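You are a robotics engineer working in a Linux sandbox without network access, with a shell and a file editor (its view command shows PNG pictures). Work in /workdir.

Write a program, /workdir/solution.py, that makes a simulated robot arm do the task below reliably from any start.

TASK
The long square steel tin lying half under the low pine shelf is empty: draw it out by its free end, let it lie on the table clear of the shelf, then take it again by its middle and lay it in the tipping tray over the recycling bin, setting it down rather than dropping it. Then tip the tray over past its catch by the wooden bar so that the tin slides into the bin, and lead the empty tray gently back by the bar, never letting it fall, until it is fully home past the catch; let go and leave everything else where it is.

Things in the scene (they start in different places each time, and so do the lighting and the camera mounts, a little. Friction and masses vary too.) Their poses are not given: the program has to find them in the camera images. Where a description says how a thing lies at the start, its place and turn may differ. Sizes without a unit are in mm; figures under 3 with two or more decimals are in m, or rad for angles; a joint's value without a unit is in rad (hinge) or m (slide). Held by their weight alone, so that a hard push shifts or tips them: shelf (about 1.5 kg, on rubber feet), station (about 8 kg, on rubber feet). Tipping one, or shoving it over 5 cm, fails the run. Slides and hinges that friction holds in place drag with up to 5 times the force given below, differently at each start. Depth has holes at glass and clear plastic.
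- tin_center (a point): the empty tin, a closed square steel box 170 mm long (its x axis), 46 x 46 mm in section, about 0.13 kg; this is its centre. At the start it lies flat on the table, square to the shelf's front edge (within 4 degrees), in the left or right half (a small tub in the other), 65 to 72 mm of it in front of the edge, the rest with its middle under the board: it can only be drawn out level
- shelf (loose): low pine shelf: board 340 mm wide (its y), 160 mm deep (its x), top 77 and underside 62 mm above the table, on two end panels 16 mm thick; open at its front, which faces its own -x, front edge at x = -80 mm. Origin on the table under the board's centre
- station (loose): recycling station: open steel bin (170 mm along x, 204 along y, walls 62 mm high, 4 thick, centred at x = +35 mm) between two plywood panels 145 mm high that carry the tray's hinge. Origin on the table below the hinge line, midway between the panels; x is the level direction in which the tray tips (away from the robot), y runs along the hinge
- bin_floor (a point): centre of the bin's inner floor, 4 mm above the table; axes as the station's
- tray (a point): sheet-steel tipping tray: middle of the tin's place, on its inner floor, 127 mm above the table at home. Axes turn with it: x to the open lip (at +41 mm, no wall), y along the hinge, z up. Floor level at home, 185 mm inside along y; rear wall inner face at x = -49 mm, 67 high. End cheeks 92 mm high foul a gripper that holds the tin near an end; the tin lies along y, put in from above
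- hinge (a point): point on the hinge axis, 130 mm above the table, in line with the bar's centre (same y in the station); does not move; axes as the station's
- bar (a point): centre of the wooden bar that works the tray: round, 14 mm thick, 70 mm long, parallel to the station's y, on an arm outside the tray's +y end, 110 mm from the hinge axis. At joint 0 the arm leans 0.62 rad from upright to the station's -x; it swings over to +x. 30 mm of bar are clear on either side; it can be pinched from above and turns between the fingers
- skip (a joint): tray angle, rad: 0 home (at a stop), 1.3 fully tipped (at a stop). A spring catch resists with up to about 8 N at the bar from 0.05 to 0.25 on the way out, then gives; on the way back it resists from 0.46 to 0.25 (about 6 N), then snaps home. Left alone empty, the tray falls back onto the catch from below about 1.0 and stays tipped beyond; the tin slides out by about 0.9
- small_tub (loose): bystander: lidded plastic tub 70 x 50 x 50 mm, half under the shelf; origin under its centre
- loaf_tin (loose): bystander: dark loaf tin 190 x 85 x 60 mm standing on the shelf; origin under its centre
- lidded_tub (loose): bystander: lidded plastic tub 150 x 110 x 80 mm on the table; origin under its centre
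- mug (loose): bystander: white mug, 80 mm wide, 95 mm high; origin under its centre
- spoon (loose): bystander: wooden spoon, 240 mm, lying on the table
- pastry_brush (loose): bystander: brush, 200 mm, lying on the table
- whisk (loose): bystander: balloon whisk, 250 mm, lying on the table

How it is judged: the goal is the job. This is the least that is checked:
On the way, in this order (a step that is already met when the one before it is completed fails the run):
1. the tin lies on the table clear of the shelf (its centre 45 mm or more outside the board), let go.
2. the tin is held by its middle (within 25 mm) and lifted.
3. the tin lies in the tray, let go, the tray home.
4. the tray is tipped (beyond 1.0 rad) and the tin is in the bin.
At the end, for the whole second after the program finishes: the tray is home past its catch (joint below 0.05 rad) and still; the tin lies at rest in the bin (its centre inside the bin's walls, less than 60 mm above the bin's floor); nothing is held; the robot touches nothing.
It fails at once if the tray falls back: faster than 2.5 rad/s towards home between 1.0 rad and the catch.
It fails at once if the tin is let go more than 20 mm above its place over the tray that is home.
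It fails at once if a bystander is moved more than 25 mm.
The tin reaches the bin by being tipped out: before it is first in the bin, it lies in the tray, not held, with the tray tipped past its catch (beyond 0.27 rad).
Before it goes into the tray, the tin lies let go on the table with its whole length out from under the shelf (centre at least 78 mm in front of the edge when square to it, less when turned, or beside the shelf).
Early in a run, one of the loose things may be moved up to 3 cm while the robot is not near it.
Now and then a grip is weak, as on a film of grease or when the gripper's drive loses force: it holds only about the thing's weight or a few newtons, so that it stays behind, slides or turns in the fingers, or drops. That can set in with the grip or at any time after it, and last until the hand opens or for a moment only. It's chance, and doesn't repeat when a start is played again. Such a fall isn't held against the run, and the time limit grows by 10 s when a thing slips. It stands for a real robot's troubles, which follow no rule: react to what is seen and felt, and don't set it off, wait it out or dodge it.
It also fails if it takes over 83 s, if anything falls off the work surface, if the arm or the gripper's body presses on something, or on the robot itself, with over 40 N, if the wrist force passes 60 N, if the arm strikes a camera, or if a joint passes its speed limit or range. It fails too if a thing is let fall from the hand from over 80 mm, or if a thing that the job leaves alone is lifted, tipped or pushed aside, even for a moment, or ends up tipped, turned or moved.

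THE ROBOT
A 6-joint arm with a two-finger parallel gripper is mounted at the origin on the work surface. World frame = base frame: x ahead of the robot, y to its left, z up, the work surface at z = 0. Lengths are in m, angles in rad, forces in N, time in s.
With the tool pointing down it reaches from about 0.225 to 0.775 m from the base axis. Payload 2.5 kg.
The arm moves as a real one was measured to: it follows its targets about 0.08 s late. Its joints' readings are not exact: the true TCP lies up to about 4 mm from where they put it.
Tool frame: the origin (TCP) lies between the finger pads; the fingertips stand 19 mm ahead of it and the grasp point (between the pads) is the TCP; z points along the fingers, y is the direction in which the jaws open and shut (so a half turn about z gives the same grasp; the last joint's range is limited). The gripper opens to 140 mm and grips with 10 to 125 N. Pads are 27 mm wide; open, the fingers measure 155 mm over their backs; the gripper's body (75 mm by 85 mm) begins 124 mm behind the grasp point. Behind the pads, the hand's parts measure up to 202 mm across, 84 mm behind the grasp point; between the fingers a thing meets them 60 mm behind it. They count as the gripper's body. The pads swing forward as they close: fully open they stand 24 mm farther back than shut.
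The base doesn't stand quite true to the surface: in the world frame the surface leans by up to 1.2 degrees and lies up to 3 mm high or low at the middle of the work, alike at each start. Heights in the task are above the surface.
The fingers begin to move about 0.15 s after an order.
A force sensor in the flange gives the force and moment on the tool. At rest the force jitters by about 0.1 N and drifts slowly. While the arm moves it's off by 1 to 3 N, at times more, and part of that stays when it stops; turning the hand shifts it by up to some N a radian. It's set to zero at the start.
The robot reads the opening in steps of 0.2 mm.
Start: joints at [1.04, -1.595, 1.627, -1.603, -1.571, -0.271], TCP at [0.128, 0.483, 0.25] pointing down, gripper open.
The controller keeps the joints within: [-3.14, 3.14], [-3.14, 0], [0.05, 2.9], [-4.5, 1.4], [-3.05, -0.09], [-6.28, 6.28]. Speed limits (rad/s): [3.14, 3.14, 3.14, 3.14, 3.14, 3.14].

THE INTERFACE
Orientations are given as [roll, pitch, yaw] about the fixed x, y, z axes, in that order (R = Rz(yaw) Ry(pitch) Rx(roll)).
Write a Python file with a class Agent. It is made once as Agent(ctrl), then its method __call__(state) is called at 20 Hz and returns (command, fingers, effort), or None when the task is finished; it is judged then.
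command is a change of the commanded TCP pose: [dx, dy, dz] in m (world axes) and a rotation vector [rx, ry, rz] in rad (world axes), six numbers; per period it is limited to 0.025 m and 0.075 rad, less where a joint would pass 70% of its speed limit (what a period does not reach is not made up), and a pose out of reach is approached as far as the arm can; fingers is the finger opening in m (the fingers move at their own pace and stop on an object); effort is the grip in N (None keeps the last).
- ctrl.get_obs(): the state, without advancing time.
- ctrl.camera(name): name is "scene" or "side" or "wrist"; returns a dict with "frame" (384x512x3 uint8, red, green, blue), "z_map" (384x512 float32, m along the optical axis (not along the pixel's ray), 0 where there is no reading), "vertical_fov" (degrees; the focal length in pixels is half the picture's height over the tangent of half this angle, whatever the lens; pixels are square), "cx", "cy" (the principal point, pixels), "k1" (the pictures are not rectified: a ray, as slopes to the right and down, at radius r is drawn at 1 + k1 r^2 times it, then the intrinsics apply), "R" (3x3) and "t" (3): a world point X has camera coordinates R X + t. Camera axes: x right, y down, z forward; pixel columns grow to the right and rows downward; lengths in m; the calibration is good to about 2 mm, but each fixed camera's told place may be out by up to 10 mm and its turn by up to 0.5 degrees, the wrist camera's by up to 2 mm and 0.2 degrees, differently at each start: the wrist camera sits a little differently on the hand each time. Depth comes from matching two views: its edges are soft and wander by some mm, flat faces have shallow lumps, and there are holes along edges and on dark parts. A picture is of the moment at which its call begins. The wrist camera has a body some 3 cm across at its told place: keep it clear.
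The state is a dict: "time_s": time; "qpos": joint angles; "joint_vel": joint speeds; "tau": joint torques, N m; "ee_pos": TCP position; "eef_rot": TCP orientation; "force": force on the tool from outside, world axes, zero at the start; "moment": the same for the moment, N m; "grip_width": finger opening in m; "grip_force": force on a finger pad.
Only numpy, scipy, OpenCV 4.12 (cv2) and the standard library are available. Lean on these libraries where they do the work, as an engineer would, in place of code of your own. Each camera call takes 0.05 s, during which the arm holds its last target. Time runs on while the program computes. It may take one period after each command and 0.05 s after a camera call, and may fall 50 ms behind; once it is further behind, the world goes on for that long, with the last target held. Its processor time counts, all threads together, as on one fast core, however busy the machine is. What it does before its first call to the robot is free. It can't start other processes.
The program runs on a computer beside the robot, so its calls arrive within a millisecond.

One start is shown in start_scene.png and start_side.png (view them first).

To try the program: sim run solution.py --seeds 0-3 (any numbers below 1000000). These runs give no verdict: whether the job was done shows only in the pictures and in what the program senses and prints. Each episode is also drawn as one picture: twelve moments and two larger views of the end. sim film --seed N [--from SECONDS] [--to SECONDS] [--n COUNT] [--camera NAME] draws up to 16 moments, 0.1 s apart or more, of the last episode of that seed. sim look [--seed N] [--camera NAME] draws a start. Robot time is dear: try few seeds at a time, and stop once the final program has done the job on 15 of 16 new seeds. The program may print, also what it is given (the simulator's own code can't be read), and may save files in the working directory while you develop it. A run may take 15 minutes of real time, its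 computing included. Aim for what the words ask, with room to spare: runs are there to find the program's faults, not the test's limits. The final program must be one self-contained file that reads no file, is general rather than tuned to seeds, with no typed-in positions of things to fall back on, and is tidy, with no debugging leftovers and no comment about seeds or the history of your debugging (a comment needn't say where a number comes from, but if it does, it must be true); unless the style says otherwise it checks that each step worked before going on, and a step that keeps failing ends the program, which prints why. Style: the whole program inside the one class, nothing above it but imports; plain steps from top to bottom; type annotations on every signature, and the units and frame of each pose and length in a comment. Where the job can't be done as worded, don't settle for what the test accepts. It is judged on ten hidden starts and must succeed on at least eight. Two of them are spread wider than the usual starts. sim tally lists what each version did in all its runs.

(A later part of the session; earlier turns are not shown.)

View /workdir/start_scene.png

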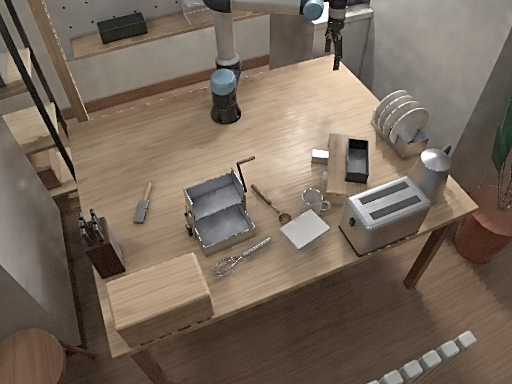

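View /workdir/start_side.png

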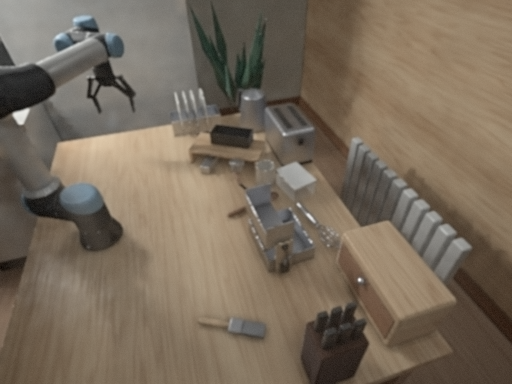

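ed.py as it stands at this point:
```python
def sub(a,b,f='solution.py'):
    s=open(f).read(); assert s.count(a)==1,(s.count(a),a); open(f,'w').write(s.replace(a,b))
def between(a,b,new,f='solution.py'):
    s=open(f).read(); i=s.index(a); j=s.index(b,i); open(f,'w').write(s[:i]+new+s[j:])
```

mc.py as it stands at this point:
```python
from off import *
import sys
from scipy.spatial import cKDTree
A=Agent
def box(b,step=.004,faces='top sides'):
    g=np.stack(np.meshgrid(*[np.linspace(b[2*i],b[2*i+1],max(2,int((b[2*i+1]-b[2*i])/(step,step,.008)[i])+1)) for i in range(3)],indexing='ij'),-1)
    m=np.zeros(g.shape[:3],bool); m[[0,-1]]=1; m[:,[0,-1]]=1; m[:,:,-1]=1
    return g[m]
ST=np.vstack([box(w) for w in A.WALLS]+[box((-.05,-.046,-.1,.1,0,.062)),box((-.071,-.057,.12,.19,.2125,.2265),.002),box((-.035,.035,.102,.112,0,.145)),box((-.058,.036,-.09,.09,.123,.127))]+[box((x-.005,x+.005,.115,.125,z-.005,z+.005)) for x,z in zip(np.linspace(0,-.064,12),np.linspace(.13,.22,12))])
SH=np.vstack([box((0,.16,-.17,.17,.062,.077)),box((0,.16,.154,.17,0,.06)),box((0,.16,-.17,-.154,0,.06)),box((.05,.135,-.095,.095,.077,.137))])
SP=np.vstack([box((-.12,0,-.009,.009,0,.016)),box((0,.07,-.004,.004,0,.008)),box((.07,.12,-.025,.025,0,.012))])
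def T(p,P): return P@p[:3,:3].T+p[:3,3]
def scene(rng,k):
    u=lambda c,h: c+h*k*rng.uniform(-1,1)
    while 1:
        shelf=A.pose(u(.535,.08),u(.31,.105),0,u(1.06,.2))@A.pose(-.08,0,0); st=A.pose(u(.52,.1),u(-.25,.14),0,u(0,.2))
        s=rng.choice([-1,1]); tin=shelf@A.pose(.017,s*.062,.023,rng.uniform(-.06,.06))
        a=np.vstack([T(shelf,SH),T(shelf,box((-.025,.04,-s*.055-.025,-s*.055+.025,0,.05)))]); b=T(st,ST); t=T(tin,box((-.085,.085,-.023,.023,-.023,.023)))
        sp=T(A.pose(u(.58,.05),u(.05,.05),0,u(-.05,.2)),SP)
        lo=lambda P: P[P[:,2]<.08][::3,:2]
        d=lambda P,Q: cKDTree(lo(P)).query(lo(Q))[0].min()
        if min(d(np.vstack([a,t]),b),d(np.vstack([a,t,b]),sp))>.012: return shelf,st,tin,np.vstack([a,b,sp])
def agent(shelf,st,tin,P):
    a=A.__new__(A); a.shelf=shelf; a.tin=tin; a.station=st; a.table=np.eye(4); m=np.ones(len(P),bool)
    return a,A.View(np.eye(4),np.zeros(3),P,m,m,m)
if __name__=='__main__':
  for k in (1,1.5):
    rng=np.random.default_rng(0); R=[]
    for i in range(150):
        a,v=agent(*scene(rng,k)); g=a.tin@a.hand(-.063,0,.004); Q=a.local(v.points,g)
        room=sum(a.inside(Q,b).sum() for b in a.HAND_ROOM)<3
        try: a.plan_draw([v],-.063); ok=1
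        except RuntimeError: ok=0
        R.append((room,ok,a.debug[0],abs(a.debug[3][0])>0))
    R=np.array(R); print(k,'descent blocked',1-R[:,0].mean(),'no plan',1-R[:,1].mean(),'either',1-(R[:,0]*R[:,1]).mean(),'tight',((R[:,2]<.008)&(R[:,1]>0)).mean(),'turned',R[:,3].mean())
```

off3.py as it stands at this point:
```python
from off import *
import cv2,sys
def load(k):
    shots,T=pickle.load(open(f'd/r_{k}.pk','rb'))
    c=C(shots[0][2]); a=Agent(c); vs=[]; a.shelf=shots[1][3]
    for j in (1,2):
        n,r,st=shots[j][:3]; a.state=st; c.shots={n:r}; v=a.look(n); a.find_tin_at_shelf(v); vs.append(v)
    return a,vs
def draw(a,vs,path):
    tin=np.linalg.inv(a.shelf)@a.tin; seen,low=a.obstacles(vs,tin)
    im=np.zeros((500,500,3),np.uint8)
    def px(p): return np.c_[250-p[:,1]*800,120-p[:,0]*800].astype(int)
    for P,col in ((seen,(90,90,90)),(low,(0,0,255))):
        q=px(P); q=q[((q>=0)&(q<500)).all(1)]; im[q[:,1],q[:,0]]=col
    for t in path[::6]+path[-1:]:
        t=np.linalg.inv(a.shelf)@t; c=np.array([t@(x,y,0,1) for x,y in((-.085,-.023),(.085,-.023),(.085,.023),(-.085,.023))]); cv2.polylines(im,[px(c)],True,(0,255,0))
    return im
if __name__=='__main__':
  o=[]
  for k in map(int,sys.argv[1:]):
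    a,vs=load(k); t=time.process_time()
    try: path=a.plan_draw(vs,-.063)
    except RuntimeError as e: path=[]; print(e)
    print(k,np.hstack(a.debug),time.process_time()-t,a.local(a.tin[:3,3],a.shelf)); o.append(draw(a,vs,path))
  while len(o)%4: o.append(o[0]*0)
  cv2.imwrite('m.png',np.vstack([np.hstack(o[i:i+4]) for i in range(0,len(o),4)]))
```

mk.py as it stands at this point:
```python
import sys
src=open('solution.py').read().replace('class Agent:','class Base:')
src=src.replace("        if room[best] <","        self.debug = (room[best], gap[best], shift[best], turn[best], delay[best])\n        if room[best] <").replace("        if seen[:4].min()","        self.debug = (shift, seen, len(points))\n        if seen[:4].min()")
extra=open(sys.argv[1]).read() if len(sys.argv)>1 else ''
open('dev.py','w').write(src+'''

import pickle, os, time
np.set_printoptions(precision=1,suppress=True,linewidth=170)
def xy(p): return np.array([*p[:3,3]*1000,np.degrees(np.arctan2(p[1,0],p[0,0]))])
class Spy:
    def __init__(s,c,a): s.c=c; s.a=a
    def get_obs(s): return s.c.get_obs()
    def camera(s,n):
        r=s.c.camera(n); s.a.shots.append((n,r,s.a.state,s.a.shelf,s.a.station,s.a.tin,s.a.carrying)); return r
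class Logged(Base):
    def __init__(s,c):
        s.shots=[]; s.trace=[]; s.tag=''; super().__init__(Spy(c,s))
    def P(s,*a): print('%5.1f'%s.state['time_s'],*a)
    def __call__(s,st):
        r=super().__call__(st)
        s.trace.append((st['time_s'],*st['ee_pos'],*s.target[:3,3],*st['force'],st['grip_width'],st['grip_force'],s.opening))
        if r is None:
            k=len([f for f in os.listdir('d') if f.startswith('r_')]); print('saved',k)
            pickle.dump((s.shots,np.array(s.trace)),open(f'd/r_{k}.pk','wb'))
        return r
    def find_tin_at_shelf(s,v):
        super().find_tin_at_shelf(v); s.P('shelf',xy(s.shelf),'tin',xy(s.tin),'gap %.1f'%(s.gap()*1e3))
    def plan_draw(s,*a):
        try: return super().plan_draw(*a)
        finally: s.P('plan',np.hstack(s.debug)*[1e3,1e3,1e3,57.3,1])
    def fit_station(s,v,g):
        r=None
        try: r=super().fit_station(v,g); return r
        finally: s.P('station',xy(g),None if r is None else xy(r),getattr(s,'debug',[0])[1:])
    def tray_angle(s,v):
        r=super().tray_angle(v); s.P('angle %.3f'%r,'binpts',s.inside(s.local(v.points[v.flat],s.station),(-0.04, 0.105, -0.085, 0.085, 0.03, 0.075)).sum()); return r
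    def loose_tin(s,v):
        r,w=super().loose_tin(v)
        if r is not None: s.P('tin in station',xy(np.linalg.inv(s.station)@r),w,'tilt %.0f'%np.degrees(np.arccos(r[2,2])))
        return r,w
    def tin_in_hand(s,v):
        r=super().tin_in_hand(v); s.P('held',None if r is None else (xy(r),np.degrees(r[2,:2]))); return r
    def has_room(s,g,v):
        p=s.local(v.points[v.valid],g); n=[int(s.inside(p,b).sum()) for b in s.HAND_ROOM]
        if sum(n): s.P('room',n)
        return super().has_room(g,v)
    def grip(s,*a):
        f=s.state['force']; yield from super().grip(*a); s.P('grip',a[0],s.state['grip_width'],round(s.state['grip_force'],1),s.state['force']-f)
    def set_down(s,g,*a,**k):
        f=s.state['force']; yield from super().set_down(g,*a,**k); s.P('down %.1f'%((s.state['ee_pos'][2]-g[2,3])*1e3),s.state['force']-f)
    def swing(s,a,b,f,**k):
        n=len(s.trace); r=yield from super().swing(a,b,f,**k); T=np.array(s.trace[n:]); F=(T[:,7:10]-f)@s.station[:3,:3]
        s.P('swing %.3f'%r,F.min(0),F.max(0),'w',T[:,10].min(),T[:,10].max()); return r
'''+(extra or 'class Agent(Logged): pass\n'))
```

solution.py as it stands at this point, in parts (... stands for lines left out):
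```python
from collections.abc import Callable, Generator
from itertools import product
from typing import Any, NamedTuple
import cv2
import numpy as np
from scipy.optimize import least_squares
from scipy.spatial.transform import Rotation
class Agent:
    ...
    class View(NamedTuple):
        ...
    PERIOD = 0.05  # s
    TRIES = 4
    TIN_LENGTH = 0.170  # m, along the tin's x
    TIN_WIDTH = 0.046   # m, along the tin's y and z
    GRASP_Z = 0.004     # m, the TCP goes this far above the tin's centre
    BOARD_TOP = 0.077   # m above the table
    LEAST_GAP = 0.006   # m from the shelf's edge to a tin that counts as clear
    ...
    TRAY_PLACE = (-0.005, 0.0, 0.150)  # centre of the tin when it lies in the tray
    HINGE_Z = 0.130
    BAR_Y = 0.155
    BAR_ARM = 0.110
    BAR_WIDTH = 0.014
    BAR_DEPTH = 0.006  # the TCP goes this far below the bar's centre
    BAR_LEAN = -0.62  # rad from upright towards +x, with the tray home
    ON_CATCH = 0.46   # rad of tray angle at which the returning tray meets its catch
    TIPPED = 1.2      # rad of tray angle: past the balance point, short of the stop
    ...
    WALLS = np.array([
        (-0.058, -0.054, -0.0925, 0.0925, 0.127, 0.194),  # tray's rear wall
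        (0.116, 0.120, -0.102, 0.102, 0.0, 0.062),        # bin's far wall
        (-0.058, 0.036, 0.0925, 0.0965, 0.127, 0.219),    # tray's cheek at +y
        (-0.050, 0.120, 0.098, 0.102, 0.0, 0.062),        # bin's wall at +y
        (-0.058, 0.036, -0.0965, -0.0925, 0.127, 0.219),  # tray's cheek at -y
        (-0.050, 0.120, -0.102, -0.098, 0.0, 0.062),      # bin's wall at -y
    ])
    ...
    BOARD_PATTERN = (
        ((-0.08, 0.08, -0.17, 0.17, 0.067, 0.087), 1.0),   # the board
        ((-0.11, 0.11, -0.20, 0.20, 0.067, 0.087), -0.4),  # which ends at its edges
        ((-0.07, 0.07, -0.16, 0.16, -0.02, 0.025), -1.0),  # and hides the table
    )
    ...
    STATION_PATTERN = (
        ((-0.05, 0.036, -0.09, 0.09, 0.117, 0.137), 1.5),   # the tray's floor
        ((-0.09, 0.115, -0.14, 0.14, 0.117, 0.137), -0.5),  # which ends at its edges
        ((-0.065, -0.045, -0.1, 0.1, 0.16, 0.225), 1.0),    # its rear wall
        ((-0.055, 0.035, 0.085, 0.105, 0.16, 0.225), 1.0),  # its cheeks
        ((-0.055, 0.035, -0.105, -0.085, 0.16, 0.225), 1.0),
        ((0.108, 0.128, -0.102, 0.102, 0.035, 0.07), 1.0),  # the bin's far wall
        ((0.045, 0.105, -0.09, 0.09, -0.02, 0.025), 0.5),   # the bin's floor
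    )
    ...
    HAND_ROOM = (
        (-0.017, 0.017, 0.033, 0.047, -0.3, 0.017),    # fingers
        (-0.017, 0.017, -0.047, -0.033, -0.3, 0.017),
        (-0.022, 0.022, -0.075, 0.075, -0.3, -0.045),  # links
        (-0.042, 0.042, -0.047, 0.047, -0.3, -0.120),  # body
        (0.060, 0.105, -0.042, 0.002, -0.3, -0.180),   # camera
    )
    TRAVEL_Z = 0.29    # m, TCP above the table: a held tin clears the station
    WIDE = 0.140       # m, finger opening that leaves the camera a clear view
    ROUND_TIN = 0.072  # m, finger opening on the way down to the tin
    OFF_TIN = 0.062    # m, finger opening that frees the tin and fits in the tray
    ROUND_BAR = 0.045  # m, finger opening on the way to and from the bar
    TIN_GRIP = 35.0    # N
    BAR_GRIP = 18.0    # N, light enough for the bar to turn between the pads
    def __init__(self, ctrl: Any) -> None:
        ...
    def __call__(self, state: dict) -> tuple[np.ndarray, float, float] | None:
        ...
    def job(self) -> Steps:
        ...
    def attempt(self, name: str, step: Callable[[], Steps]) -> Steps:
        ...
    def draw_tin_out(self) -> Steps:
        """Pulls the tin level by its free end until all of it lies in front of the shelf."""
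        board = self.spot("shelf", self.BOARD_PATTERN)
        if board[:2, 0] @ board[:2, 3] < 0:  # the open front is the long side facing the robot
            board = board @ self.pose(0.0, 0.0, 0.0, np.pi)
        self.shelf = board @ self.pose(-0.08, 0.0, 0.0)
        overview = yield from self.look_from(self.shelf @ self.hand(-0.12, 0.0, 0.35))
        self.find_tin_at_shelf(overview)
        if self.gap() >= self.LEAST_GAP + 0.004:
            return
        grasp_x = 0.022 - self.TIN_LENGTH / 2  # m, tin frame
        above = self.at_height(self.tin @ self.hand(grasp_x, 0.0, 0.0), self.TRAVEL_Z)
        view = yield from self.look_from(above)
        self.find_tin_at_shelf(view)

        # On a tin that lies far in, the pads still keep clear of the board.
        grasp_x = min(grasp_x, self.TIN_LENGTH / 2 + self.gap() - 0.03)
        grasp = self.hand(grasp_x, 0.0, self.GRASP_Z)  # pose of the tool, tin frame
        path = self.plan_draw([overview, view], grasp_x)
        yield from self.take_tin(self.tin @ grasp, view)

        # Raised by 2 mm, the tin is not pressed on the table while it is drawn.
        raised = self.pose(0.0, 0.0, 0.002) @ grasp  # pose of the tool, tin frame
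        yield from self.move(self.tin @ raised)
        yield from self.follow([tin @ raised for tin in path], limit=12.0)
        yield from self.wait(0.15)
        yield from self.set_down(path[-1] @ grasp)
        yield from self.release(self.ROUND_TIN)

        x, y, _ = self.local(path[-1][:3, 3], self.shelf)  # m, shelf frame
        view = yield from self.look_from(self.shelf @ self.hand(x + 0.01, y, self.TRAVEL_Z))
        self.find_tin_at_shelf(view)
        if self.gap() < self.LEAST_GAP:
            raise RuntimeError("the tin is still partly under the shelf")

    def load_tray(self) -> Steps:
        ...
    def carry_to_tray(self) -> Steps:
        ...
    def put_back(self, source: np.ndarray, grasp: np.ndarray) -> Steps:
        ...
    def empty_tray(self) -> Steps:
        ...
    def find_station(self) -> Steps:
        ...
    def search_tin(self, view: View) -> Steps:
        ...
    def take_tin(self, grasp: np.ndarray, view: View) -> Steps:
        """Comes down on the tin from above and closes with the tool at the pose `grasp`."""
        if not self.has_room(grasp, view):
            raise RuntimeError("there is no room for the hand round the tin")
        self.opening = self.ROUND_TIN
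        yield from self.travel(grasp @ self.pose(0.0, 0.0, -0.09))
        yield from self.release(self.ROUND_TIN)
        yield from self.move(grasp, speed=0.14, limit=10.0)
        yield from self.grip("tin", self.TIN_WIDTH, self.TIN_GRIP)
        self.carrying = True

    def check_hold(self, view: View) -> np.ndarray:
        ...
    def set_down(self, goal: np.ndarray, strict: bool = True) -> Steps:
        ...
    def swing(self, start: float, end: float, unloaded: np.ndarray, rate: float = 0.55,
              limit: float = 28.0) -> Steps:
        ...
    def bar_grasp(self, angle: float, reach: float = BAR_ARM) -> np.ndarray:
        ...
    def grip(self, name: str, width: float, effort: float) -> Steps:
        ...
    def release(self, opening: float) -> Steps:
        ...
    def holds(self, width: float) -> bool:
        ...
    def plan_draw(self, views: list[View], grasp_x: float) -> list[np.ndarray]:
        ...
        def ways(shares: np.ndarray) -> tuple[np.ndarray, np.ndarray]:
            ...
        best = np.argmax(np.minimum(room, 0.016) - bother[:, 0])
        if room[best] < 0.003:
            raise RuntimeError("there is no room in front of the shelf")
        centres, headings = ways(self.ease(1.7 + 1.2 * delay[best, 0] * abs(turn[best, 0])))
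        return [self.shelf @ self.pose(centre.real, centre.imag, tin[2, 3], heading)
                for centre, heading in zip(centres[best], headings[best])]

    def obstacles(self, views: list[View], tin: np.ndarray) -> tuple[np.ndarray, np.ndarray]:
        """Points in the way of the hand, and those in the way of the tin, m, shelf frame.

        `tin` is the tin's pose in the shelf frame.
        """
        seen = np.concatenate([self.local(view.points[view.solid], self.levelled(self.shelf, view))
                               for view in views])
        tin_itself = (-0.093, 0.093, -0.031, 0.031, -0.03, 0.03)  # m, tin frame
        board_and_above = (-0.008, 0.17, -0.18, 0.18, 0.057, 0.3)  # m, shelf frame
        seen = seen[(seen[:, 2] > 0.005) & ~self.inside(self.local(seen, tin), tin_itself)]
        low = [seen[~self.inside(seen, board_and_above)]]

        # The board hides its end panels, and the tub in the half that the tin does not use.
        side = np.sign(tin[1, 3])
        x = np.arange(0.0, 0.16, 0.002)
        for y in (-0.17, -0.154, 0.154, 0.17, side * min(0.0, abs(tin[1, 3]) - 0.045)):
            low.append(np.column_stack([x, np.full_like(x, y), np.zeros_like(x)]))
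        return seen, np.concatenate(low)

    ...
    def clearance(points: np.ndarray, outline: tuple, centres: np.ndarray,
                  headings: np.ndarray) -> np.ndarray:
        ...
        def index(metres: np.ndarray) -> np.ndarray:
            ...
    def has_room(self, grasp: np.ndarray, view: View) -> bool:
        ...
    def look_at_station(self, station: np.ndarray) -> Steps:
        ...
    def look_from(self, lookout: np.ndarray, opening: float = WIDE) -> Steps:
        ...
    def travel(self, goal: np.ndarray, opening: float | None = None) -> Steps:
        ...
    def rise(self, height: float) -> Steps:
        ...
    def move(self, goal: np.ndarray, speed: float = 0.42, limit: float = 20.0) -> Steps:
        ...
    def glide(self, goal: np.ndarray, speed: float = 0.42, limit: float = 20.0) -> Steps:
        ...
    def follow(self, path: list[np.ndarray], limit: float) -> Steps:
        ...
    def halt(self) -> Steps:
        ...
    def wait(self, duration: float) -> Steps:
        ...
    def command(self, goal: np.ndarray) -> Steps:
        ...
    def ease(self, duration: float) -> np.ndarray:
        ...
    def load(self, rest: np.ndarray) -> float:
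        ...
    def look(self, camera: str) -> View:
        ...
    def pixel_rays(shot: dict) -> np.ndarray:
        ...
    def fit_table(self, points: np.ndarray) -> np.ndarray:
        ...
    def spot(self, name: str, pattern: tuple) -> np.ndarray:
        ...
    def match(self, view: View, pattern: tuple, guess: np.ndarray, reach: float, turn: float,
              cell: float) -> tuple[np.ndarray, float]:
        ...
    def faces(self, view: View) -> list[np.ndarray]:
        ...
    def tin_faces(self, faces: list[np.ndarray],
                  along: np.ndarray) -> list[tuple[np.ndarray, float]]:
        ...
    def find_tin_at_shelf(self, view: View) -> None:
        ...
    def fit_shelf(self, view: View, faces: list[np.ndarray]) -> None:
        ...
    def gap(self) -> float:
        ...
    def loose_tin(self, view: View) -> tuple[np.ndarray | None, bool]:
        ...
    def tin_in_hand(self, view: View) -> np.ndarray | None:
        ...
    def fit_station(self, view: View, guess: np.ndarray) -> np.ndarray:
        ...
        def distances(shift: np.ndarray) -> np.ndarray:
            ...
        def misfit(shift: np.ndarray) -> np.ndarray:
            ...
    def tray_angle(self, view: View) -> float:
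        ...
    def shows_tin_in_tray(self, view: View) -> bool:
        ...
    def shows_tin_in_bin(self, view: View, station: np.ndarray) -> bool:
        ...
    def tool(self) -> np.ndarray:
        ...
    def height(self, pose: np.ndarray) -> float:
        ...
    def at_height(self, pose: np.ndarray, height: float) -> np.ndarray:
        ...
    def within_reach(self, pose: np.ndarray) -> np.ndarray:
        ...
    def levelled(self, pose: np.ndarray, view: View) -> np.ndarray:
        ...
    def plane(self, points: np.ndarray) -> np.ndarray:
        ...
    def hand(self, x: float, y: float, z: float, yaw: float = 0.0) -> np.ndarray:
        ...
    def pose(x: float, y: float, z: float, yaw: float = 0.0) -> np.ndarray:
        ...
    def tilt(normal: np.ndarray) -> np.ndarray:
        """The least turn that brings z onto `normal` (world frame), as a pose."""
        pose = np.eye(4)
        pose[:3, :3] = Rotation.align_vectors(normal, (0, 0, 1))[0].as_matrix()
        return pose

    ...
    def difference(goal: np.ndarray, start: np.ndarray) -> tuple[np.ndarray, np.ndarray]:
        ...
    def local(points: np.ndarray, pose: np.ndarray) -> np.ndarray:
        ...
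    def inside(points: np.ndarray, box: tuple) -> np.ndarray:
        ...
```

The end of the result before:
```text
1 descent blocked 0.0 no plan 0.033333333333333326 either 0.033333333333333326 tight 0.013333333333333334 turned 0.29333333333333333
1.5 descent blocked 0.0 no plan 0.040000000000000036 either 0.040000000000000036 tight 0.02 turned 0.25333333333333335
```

```bash
cd /workdir; python3 - <<'E'
s=open('mc.py').read()
s=s.replace("u(.58,.05),u(.05,.05),0,u(-.05,.2)","u(.55,.1),u(.02,.08),0,u(0,.25)")
s=s.replace("  for k in (1,1.5):","  from off3 import draw\n  import cv2\n  o=[]\n  for k in (1,1.5):").replace("range(150)","range(200)")
s=s.replace("        R.append(","        if not(ok and room): o.append(draw(a,[v],[a.tin])[::1,:]); cv2.putText(o[-1],f'{k} room{room} plan{ok}',(10,480),0,.8,(255,255,255))\n        R.append(")
s+="""  while len(o)%4: o.append(o[0]*0)
  o=o[:16]; cv2.imwrite('m.png',np.vstack([np.hstack(o[i:i+4]) for i in range(0,len(o),4)]))
"""
open('mc.py','w').write(s)
E
OMP_NUM_THREADS=1 python3 mc.py
```

View /workdir/m.png

```text
1 descent blocked 0.0 no plan 0.040000000000000036 either 0.040000000000000036 tight 0.0 turned 0.245
1.5 descent blocked 0.0 no plan 0.050000000000000044 either 0.050000000000000044 tight 0.005 turned 0.19
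```

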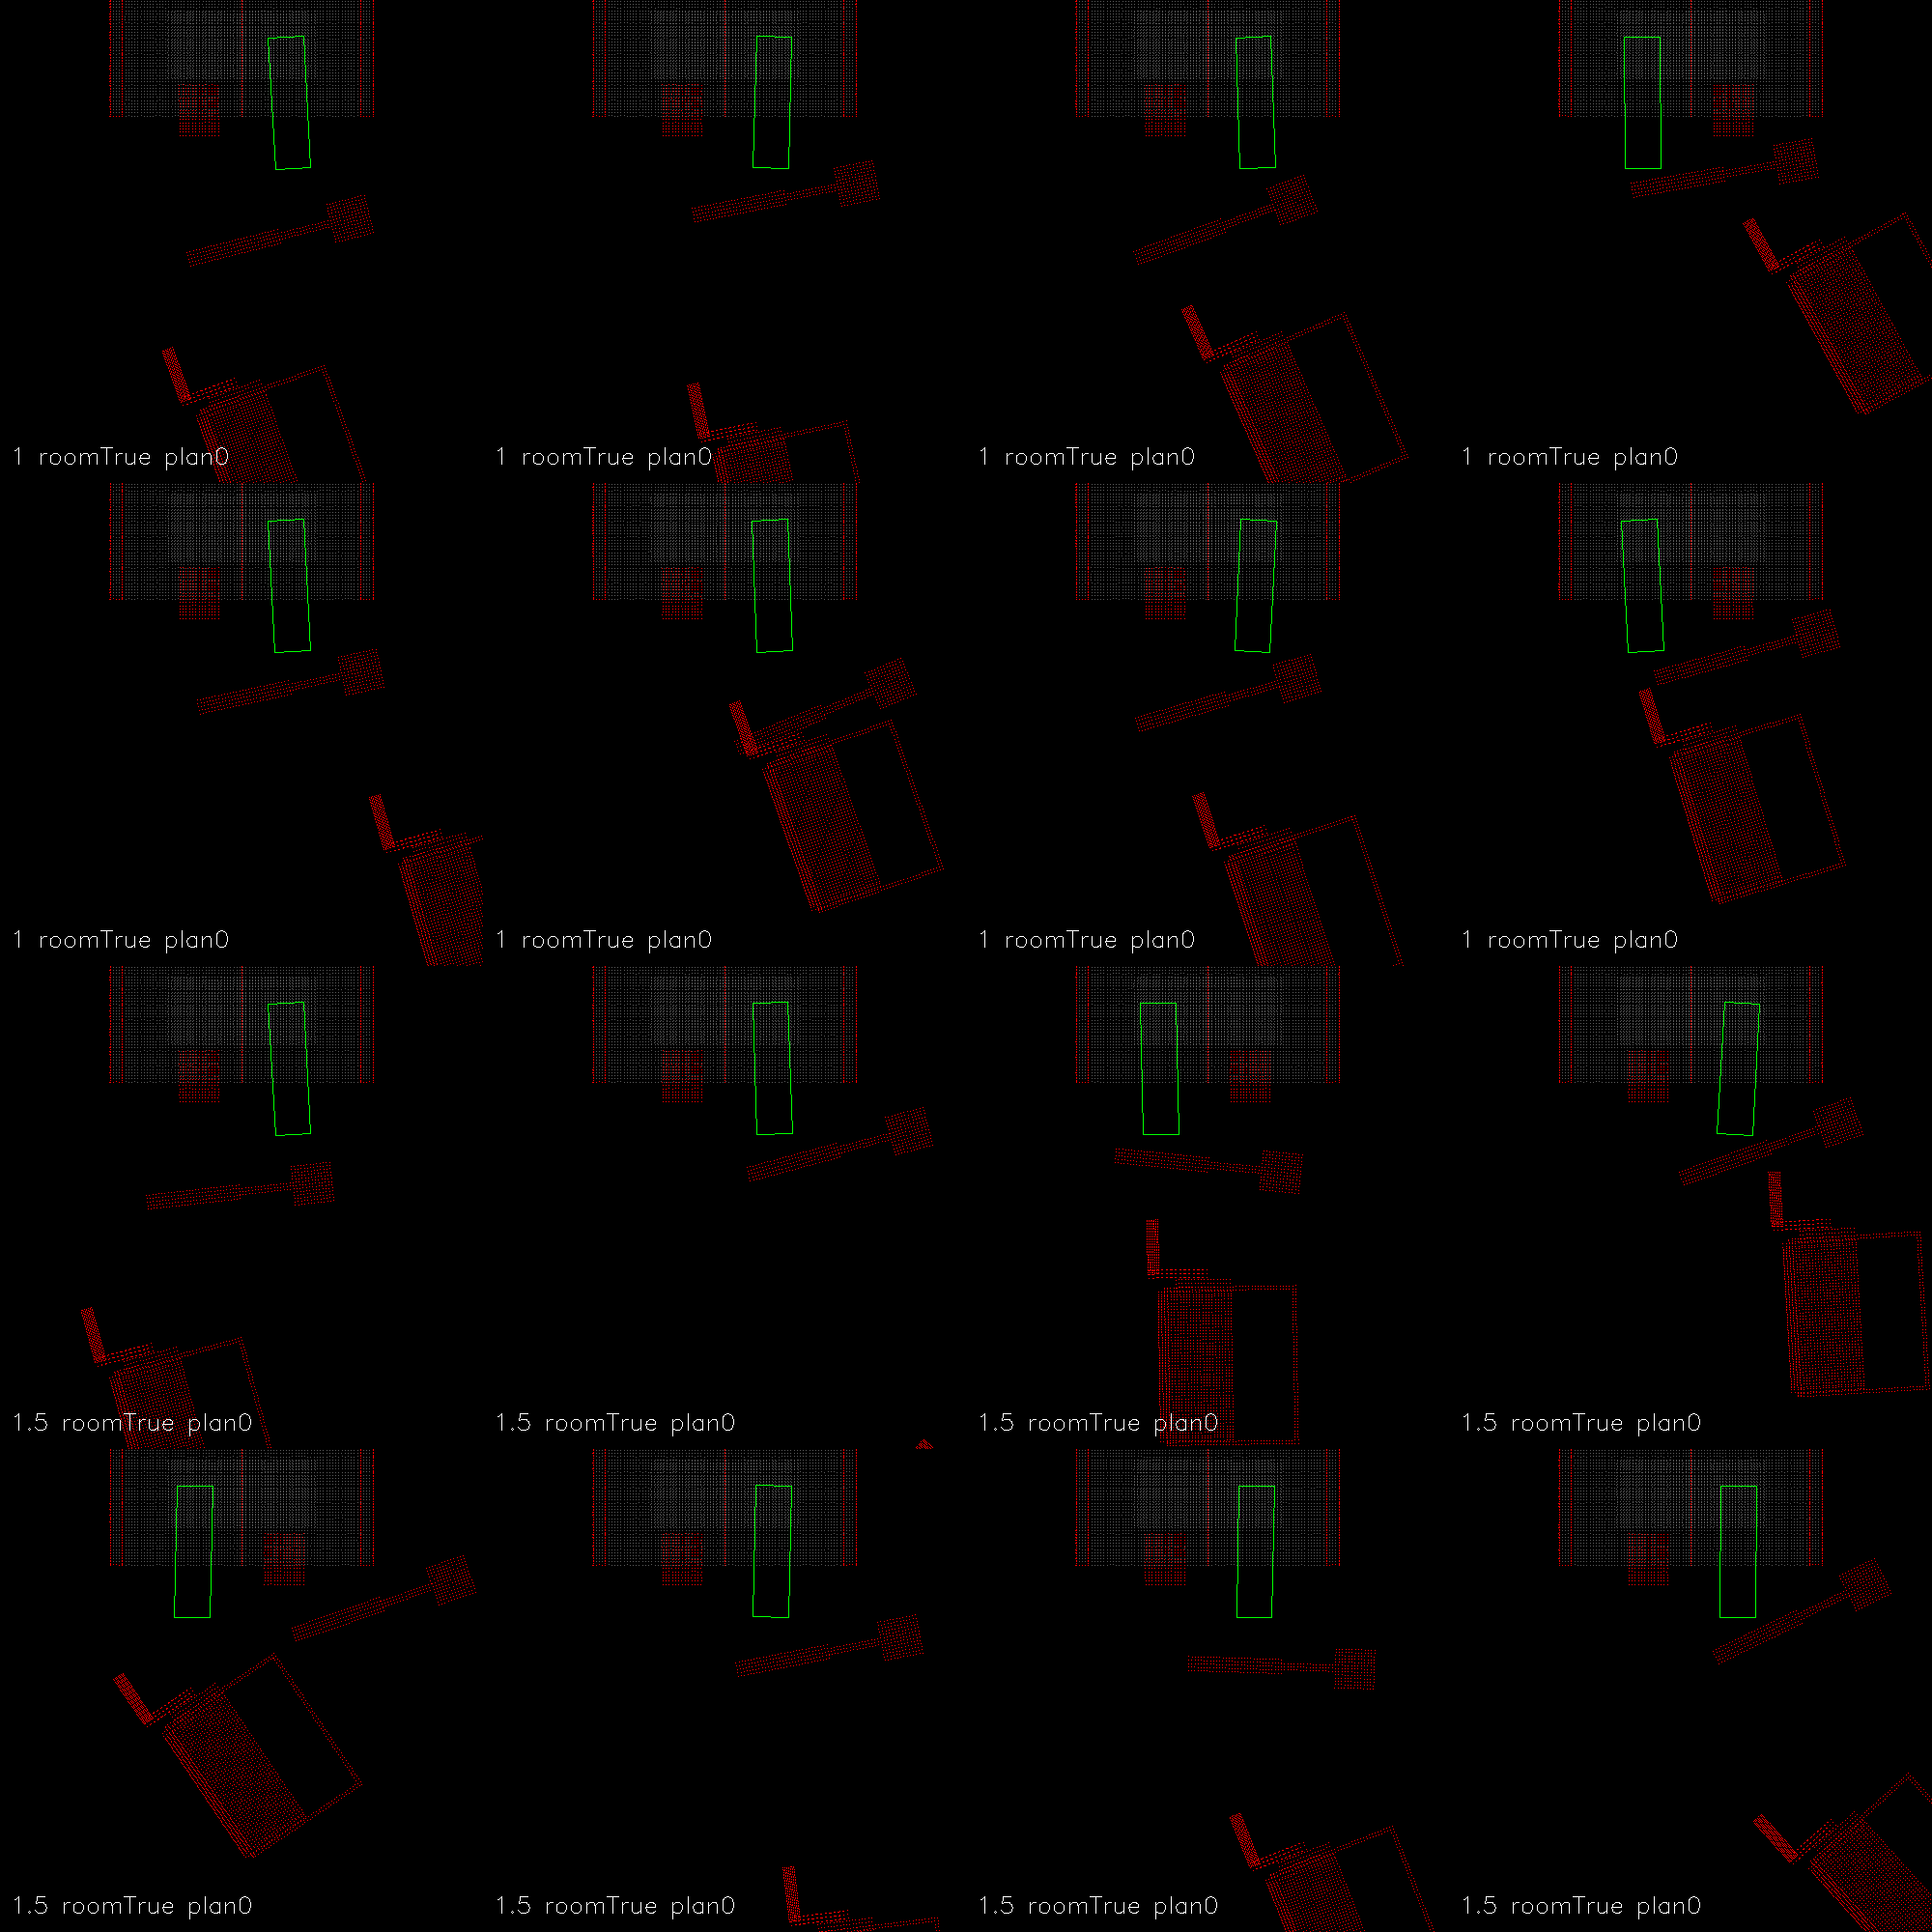

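```bash
cd /workdir; python3 - <<'E'
from ed import *
between('        # On a tin that lies far in','        # Raised by 2 mm','''        # On a tin that lies far in, the pads still keep clear of the board.
        grasp_x = min(grasp_x, self.TIN_LENGTH / 2 + self.gap() - 0.03)
        grasp = self.hand(grasp_x, 0.0, self.GRASP_Z)  # pose of the tool, tin frame
        if not self.has_room(self.tin @ grasp, view):
            # Leaning over the shelf, the hand can pass a bar that overhangs the free end.
            grasp = grasp @ self.tilt(np.array([-0.25, 0.0, 1.0]))
        path = self.plan_draw([overview, view], grasp)
        yield from self.take_tin(self.tin @ grasp, view)

''')
sub('''        """Comes down on the tin from above and closes with the tool at the pose `grasp`."""''','''        """Comes down on the tin, fingers first, and closes with the tool at the pose `grasp`."""''')
sub('''        yield from self.travel(grasp @ self.pose(0.0, 0.0, -0.09))
        yield from self.release(self.ROUND_TIN)
        yield from self.move(grasp, speed=0.14, limit=10.0)
''','''        way = (self.TRAVEL_Z - self.height(grasp)) / -grasp[2, 2]  # m along the tool's z
        yield from self.glide(grasp @ self.pose(0.0, 0.0, -way))
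        yield from self.release(self.ROUND_TIN)
        yield from self.move(grasp @ self.pose(0.0, 0.0, -0.06), speed=0.28, limit=12.0)
        yield from self.move(grasp, speed=0.1, limit=10.0)
''')
between('    def plan_draw(','    def obstacles(','''    def plan_draw(self, views: list[View], grasp: np.ndarray) -> list[np.ndarray]:
        """Poses of the tin, one per period, on a level way out from under the shelf.

        The way is straight if there is room, and else shifts and swings aside. `grasp` is the
        tool's pose in the tin frame. Places on the table are x + iy, m, shelf frame.
        """
        half_length, half_width = self.TIN_LENGTH / 2, self.TIN_WIDTH / 2  # m
        tin = np.linalg.inv(self.shelf) @ self.tin  # pose, shelf frame
        yaw = np.arctan2(tin[1, 0], tin[0, 0])
        rear = complex(*tin[:2, 3]) + half_length * np.exp(1j * yaw)

        # A way ends with a gap to the shelf (m), a shift of the tin's rear end (m) and a turn
        # (rad). The pull, the shift and the turn each come the later, the higher their power.
        ends = product((0.022, 0.013), np.linspace(-0.06, 0.06, 7), np.linspace(-1.2, 1.2, 17))
        powers = ((1, 1, 1), (1.7, 1, 1), (3, 1, 1), (3, 3, 1), (2, 1, 2))
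        options = np.array([end + power for end, power in product(ends, powers)])

        def ways(options: np.ndarray, shares: np.ndarray) -> tuple[np.ndarray, np.ndarray]:
            """The tin's centre and its heading (rad, shelf frame), by way and by share of it."""
            gap, shift, turn, *powers = options.T[..., None]
            pulled, shifted, turned = (shares**power for power in powers)
            pull = rear.real + gap + half_width * np.abs(np.sin(yaw + turn))  # m
            headings = yaw + turn * turned
            rears = rear - pull * pulled + 1j * shift * shifted
            return rears - half_length * np.exp(1j * headings), headings

        seen, low = self.obstacles(views, tin)
        centres, headings = ways(options, np.linspace(0.0, 1.0, 17)[1:])
        outline = (-half_length, half_length, -half_width, half_width)
        room = self.clearance(low, outline, centres, headings)  # m
        for x0, x1, y0, y1, _, z1 in self.HAND_ROOM:
            # Each part of the hand is tried at its lower end and at the height of the bar.
            for z in (z1, -0.185):  # m, tool frame
                x = (grasp @ (0, 0, z, 1))[0]  # m, tin frame
                tall = seen[seen[:, 2] > half_width + self.GRASP_Z - z - 0.005]
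                drawing = self.clearance(tall, (x0 + x, x1 + x, -y1, -y0), centres, headings)
                lifting = self.clearance(tall, (x0, x1, -y1, -y0), centres[:, -1:], headings[:, -1:])
                room = np.minimum(room, np.minimum(drawing, lifting))

        # More than 16 mm of room is worth nothing; of equal ways the plainest is taken.
        gap, shift, turn = np.abs(options[:, :3].T)
        best = np.argmax(np.minimum(room, 0.016) + 0.2 * gap - 0.03 * shift - 0.004 * turn)
        if room[best] < 0.003:
            raise RuntimeError("there is no room in front of the shelf")
        shares = self.ease(1.7 + 10.0 * shift[best] + 2.0 * turn[best])
        centres, headings = ways(options[[best]], shares)
        return [self.shelf @ self.pose(centre.real, centre.imag, tin[2, 3], heading)
                for centre, heading in zip(centres[0], headings[0])]

''')
sub('''        """The least turn that brings z onto `normal` (world frame), as a pose."""''','''        """The least turn that brings z onto `normal`, as a pose in the frame of `normal`."""''')
sub("self.debug = (room[best], gap[best], shift[best], turn[best], delay[best])","self.debug = (room[best], *options[best])",'mk.py')
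sub("[1e3,1e3,1e3,57.3,1]","[1e3,1e3,1e3,57.3,1,1,1]",'mk.py')
sub("a.plan_draw([v],-.063)","a.plan_draw([v],a.hand(-.063,0,.004))",'mc.py'); sub("abs(a.debug[3][0])>0","abs(a.debug[3])>1e-6",'mc.py')
sub("a.plan_draw(vs,-.063)","a.plan_draw(vs,g)",'off3.py')
sub("    try: path","    g=a.hand(-.063,0,.004)\n    if not a.has_room(a.tin@g,vs[1]): g=g@a.tilt(np.array([-.25,0,1])); print('lean',g[:3,2],a.has_room(a.tin@g,vs[1]))\n    try: path",'off3.py')
E
python3 mk.py; export OMP_NUM_THREADS=1; python3 mc.py & sleep 1; python3 off3.py 36 28 20 21 30 19 23 11; cp m.png m0.png; wait
```

View /workdir/m0.png

```text
lean [-0.2425  0.     -0.9701] True
there is no room in front of the shelf
36 [0.    0.022 0.    0.    1.    1.    1.   ] 0.627794953 [0.0174 0.065  0.023 ]
28 [0.02  0.022 0.    0.    1.    1.    1.   ] 0.34549496199999985 [0.0153 0.0606 0.023 ]
20 [ 0.016  0.022  0.    -0.15   3.     1.     1.   ] 0.32446460099999985 [ 0.0209 -0.0629  0.023 ]
21 [ 0.0168  0.022   0.02   -0.15    1.      1.      1.    ] 0.318903186 [ 0.0177 -0.0649  0.023 ]
30 [ 0.0188  0.022   0.     -0.3     1.      1.      1.    ] 0.335870994 [ 0.0206 -0.0639  0.023 ]
19 [0.03  0.022 0.    0.    1.    1.    1.   ] 0.41492412000000023 [ 0.0177 -0.0612  0.023 ]
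23 [0.026 0.022 0.    0.    1.    1.    1.   ] 0.3751121260000003 [0.0221 0.0641 0.023 ]
11 [ 0.022  0.022  0.    -0.6    1.     1.     1.   ] 0.392195536 [ 0.0211 -0.058   0.023 ]
1 descent blocked 0.0 no plan 0.025000000000000022 either 0.025000000000000022 tight 0.025 turned 0.255
1.5 descent blocked 0.0 no plan 0.050000000000000044 either 0.050000000000000044 tight 0.01 turned 0.19
```

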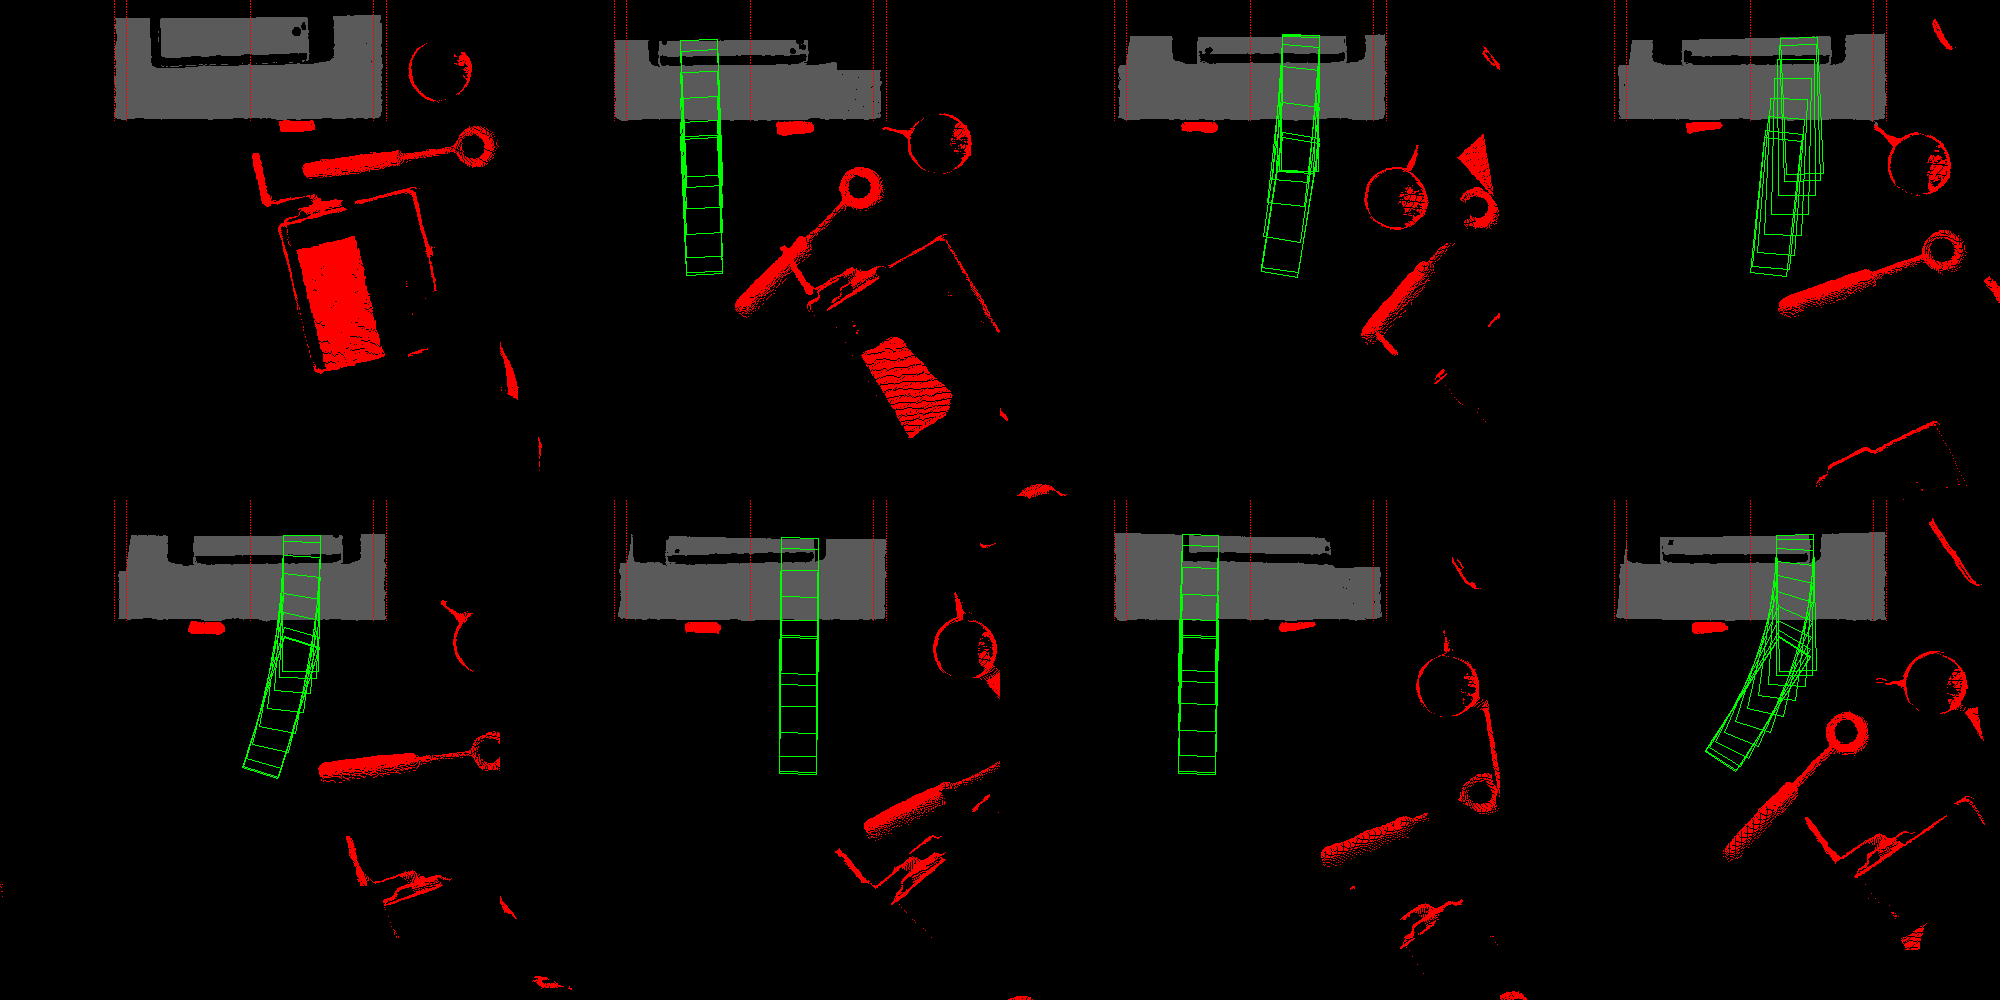

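```bash
cd /workdir; python3 - <<'E'
from ed import *
between('        for x0, x1, y0, y1, _, z1 in self.HAND_ROOM:','        # More than 16 mm','''        high = seen[:, 2] > 0.19  # m, the level of the bar
        last = centres[:, -1:], headings[:, -1:]
        for x0, x1, y0, y1, _, z1 in self.HAND_ROOM:
            tall = seen[:, 2] > half_width + self.GRASP_Z - z1 - 0.005
            # Where the part's lower end and its section at the bar's level are, m, tin frame.
            lower_x, upper_x = ((grasp @ (0, 0, z, 1))[0] for z in (z1, -0.18))
            for points, x, poses in (
                (seen[tall & ~high], lower_x, (centres, headings)),  # while drawing
                (seen[high], upper_x, (centres, headings)),
                (seen[tall], lower_x, last),                         # rising after it
                (seen[tall], 0.0, last),                             # taking the tin's middle
            ):
                room = np.minimum(room, self.clearance(points, (x0 + x, x1 + x, -y1, -y0), *poses))

''')
E
python3 mk.py; export OMP_NUM_THREADS=1; python3 off3.py 36 28 20 21 30 19 23 11; cat > x_f.txt <<'E'
class Agent(Logged):
    def empty_tray(s):
        v=s.look('scene'); st,_=s.match(v,s.STATION_PATTERN,s.station,.06,.1,.006); s.P('scene bin before',s.inside(s.local(v.points[v.flat],st),(-0.04, 0.105, -0.085, 0.085, 0.03, 0.075)).sum())
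        yield from super().empty_tray()
        v=s.look('scene'); st,_=s.match(v,s.STATION_PATTERN,s.station,.06,.1,.006); s.P('scene bin after',s.inside(s.local(v.points[v.flat],st),(-0.04, 0.105, -0.085, 0.085, 0.03, 0.075)).sum())
        s.fit_station(s.look('wrist'),s.station)
E
python3 mk.py x_f.txt; sim run dev.py --seeds 118 | cut -c1-150;  sim run dev.py --seeds 104 | cut -c1-150
```

```text
lean [-0.2425  0.     -0.9701] True
36 [0.012 0.022 0.04  0.    3.    1.    1.   ] 2.486546129 [0.0174 0.065  0.023 ]
28 [0.02  0.022 0.    0.    1.    1.    1.   ] 0.5608548500000001 [0.0153 0.0606 0.023 ]
20 [ 0.016  0.022  0.    -0.15   3.     1.     1.   ] 0.8197235219999994 [ 0.0209 -0.0629  0.023 ]
21 [ 0.0168  0.022   0.02   -0.15    1.      1.      1.    ] 0.6065935580000001 [ 0.0177 -0.0649  0.023 ]
30 [ 0.0188  0.022   0.     -0.3     1.      1.      1.    ] 0.47693091499999873 [ 0.0206 -0.0639  0.023 ]
19 [0.03  0.022 0.    0.    1.    1.    1.   ] 0.7945021459999992 [ 0.0177 -0.0612  0.023 ]
23 [0.026 0.022 0.    0.    1.    1.    1.   ] 0.3783021160000004 [0.0221 0.0641 0.023 ]
11 [ 0.022  0.022  0.    -0.6    1.     1.     1.   ] 0.9934854600000005 [ 0.0211 -0.058   0.023 ]
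seed 118: ran (42.4 s, 1.05 s of it while the program computed)
  peaks (forces smoothed over 0.04 s; joint_speed as a share of its limit): {'wrist_N': 13.88, 'joint_speed': 0.4}
  printed:
      2.8 shelf [478.5 132.1 -11.1  69.8] tin [424.5 171.7  10.6  69.5] gap -103.4
      3.9 shelf [479.  132.5 -10.5  69.7] tin [422.5 170.9  11.1  72.3] gap -102.1
      3.9 room [0, 0, 544, 0, 0]
      3.9 plan [12. 22. 40.  0.  3.  1.  1.]
      7.9 grip tin 0.04508 36.0 [0.4 0.7 2.6]
     11.2 down -1.1 [0.3 0.2 3.5]
     13.5 shelf [478.6 132.  -11.1  69.6] tin [343.5  69.9  11.3  72.1] gap 19.7
     14.8 station [ 510.7 -110.    -6.6   -8.1] [ 511.7 -105.6   -6.6   -6.6] (array([212, 288, 286,  78, 844, 145]), 2043)
     14.8 angle 0.008 binpts 0
     14.8 tin in station [-186.8  153.3   22.8   79.2] True tilt 1
     14.8 tin in station [-186.8  153.3   22.8   79.2] True tilt 1
     16.0 tin in station [-187.2  153.1   22.3   78.2] True tilt 1
     19.4 grip tin 0.04508 36.2 [ 0.3 -0.   2.9]
     20.8 held (array([0.6, 0.3, 3.1, 0.2]), array([ 0.1, -0.1]))
     21.8 held (array([0.6, 0.6, 3. , 0.1]), array([ 0.1, -0.1]))
     22.9 held (array([0.6, 0.1, 3.1, 0.2]), array([ 0.1, -0.1]))
     22.9 station [ 511.7 -105.6   -6.6   -6.6] [ 511.8 -104.8   -7.    -6.5] (array([ 751, 1562,  504,  145,    0,   51]), 3608)
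     26.2 down 0.7 [1.  0.4 1.4]
     28.0 station [ 511.5 -108.8   -6.4   -5.3] [ 511.5 -105.7   -6.4   -6.6] (array([284, 259, 306,  81, 738, 152]), 2049)
     28.0 angle 0.012 binpts 0
     28.0 tin in station [ -4.   -0.3 150.2  91.4] True tilt 1
     28.0 scene bin before 0
     28.4 angle 0.013 binpts 0
     31.0 grip bar 0.01288 19.7 [-6.6  0.6  5.8]
     34.4 swing 1.200 [-13.2  -1.1   0.1] [-0.7  1.6  6.6] w 0.01288 0.01288
     38.4 swing 0.035 [-2.4 -2.4 -2.2] [8.7 0.6 6.6] w 0.01288 0.01288
     39.1 swing 0.010 [ 0.6 -0.8  0.7] [5.4 0.1 5.6] w 0.01288 0.01288
     40.9 angle 0.012 binpts 2831
     40.9 scene bin after 157
     40.9 station [ 511.5 -105.7   -6.4   -6.6] [ 511.4 -105.8   -6.5   -6.5] (array([ 376,  200,  397,  104, 1084,  198]), 2650)
    Done: the tin is in the bin and the tray is home.
    saved 37
seed 118 drawn, picture: /workdir/pics/film_47_118.png
1 run
seed 104: ran (44.79 s, 1.59 s of it while the program computed)
  peaks (forces smoothed over 0.04 s; joint_speed as a share of its limit): {'wrist_N': 14.18, 'joint_speed': 0.42}
  printed:
      2.8 shelf [533.2 180.2  -8.   65.9] tin [598.9 173.2  16.1  66.5] gap -105.5
      3.9 shelf [531.1 182.3  -7.4  66. ] tin [599.8 174.   16.8  66.6] gap -105.5
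      3.9 plan [16. 22. 20.  0.  1.  1.  1.]
      8.1 grip tin 0.04531 35.1 [0.1 0.  2.5]
     11.1 down -0.6 [0.  0.1 1.4]
     13.4 shelf [529.4 181.7  -7.8  65.6] tin [528.8  64.6  17.   69.6] gap 20.8
     15.1 station [ 451.2 -378.3   -2.9    4.6] [ 451.4 -372.7   -3.     2.6] (array([240, 268, 318,  74, 857, 155]), 2111)
     15.1 angle 0.008 binpts 0
     16.8 tin in station [ 96.2 432.6  23.1  66.2] True tilt 1
     20.2 grip tin 0.04508 35.6 [0.5 0.  1.6]
     21.6 held (array([-0.1,  0.4,  3.6,  0.9]), array([ 0.1, -0.2]))
     24.2 held (array([0.1, 0.3, 3.6, 1. ]), array([ 0. , -0.2]))
     25.3 held (array([-0.5,  0.8,  3.6,  0.6]), array([ 0. , -0.2]))
     25.3 station [ 451.4 -372.7   -3.     2.6] [ 451.7 -372.4   -3.     2.6] (array([ 778, 1577,  439,  124,    0,   51]), 3653)
     28.7 down -0.0 [-0.6  0.3  2.2]
     30.5 station [ 451.8 -376.4   -2.8    1.4] [ 451.4 -372.9   -2.9    2.6] (array([272, 256, 308,  79, 765, 156]), 2121)
     30.5 angle 0.009 binpts 0
     30.5 tin in station [ -5.4   0.  149.8  90.4] True tilt 1
     30.5 scene bin before 0
     30.8 angle 0.009 binpts 0
     33.4 grip bar 0.01288 19.8 [-5.8  1.   4.4]
     36.8 swing 1.200 [-14.1  -2.9  -1.6] [-0.5  1.7  7.4] w 0.01288 0.01288
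     40.7 swing 0.035 [-2.1 -3.2 -1.3] [8.4 3.1 7.6] w 0.01288 0.01288
     41.4 swing 0.017 [0.4 0.  1.4] [4.6 1.9 6. ] w 0.01288 0.01288
     43.2 angle 0.008 binpts 1583
     43.2 scene bin after 254
     43.2 station [ 451.4 -372.9   -2.9    2.6] [ 451.4 -373.    -2.9    2.6] (array([263, 254, 292,  66, 829, 150]), 2065)
    Done: the tin is in the bin and the tray is home.
    saved 38
seed 104 drawn, picture: /workdir/pics/film_48_104.png
1 run
```

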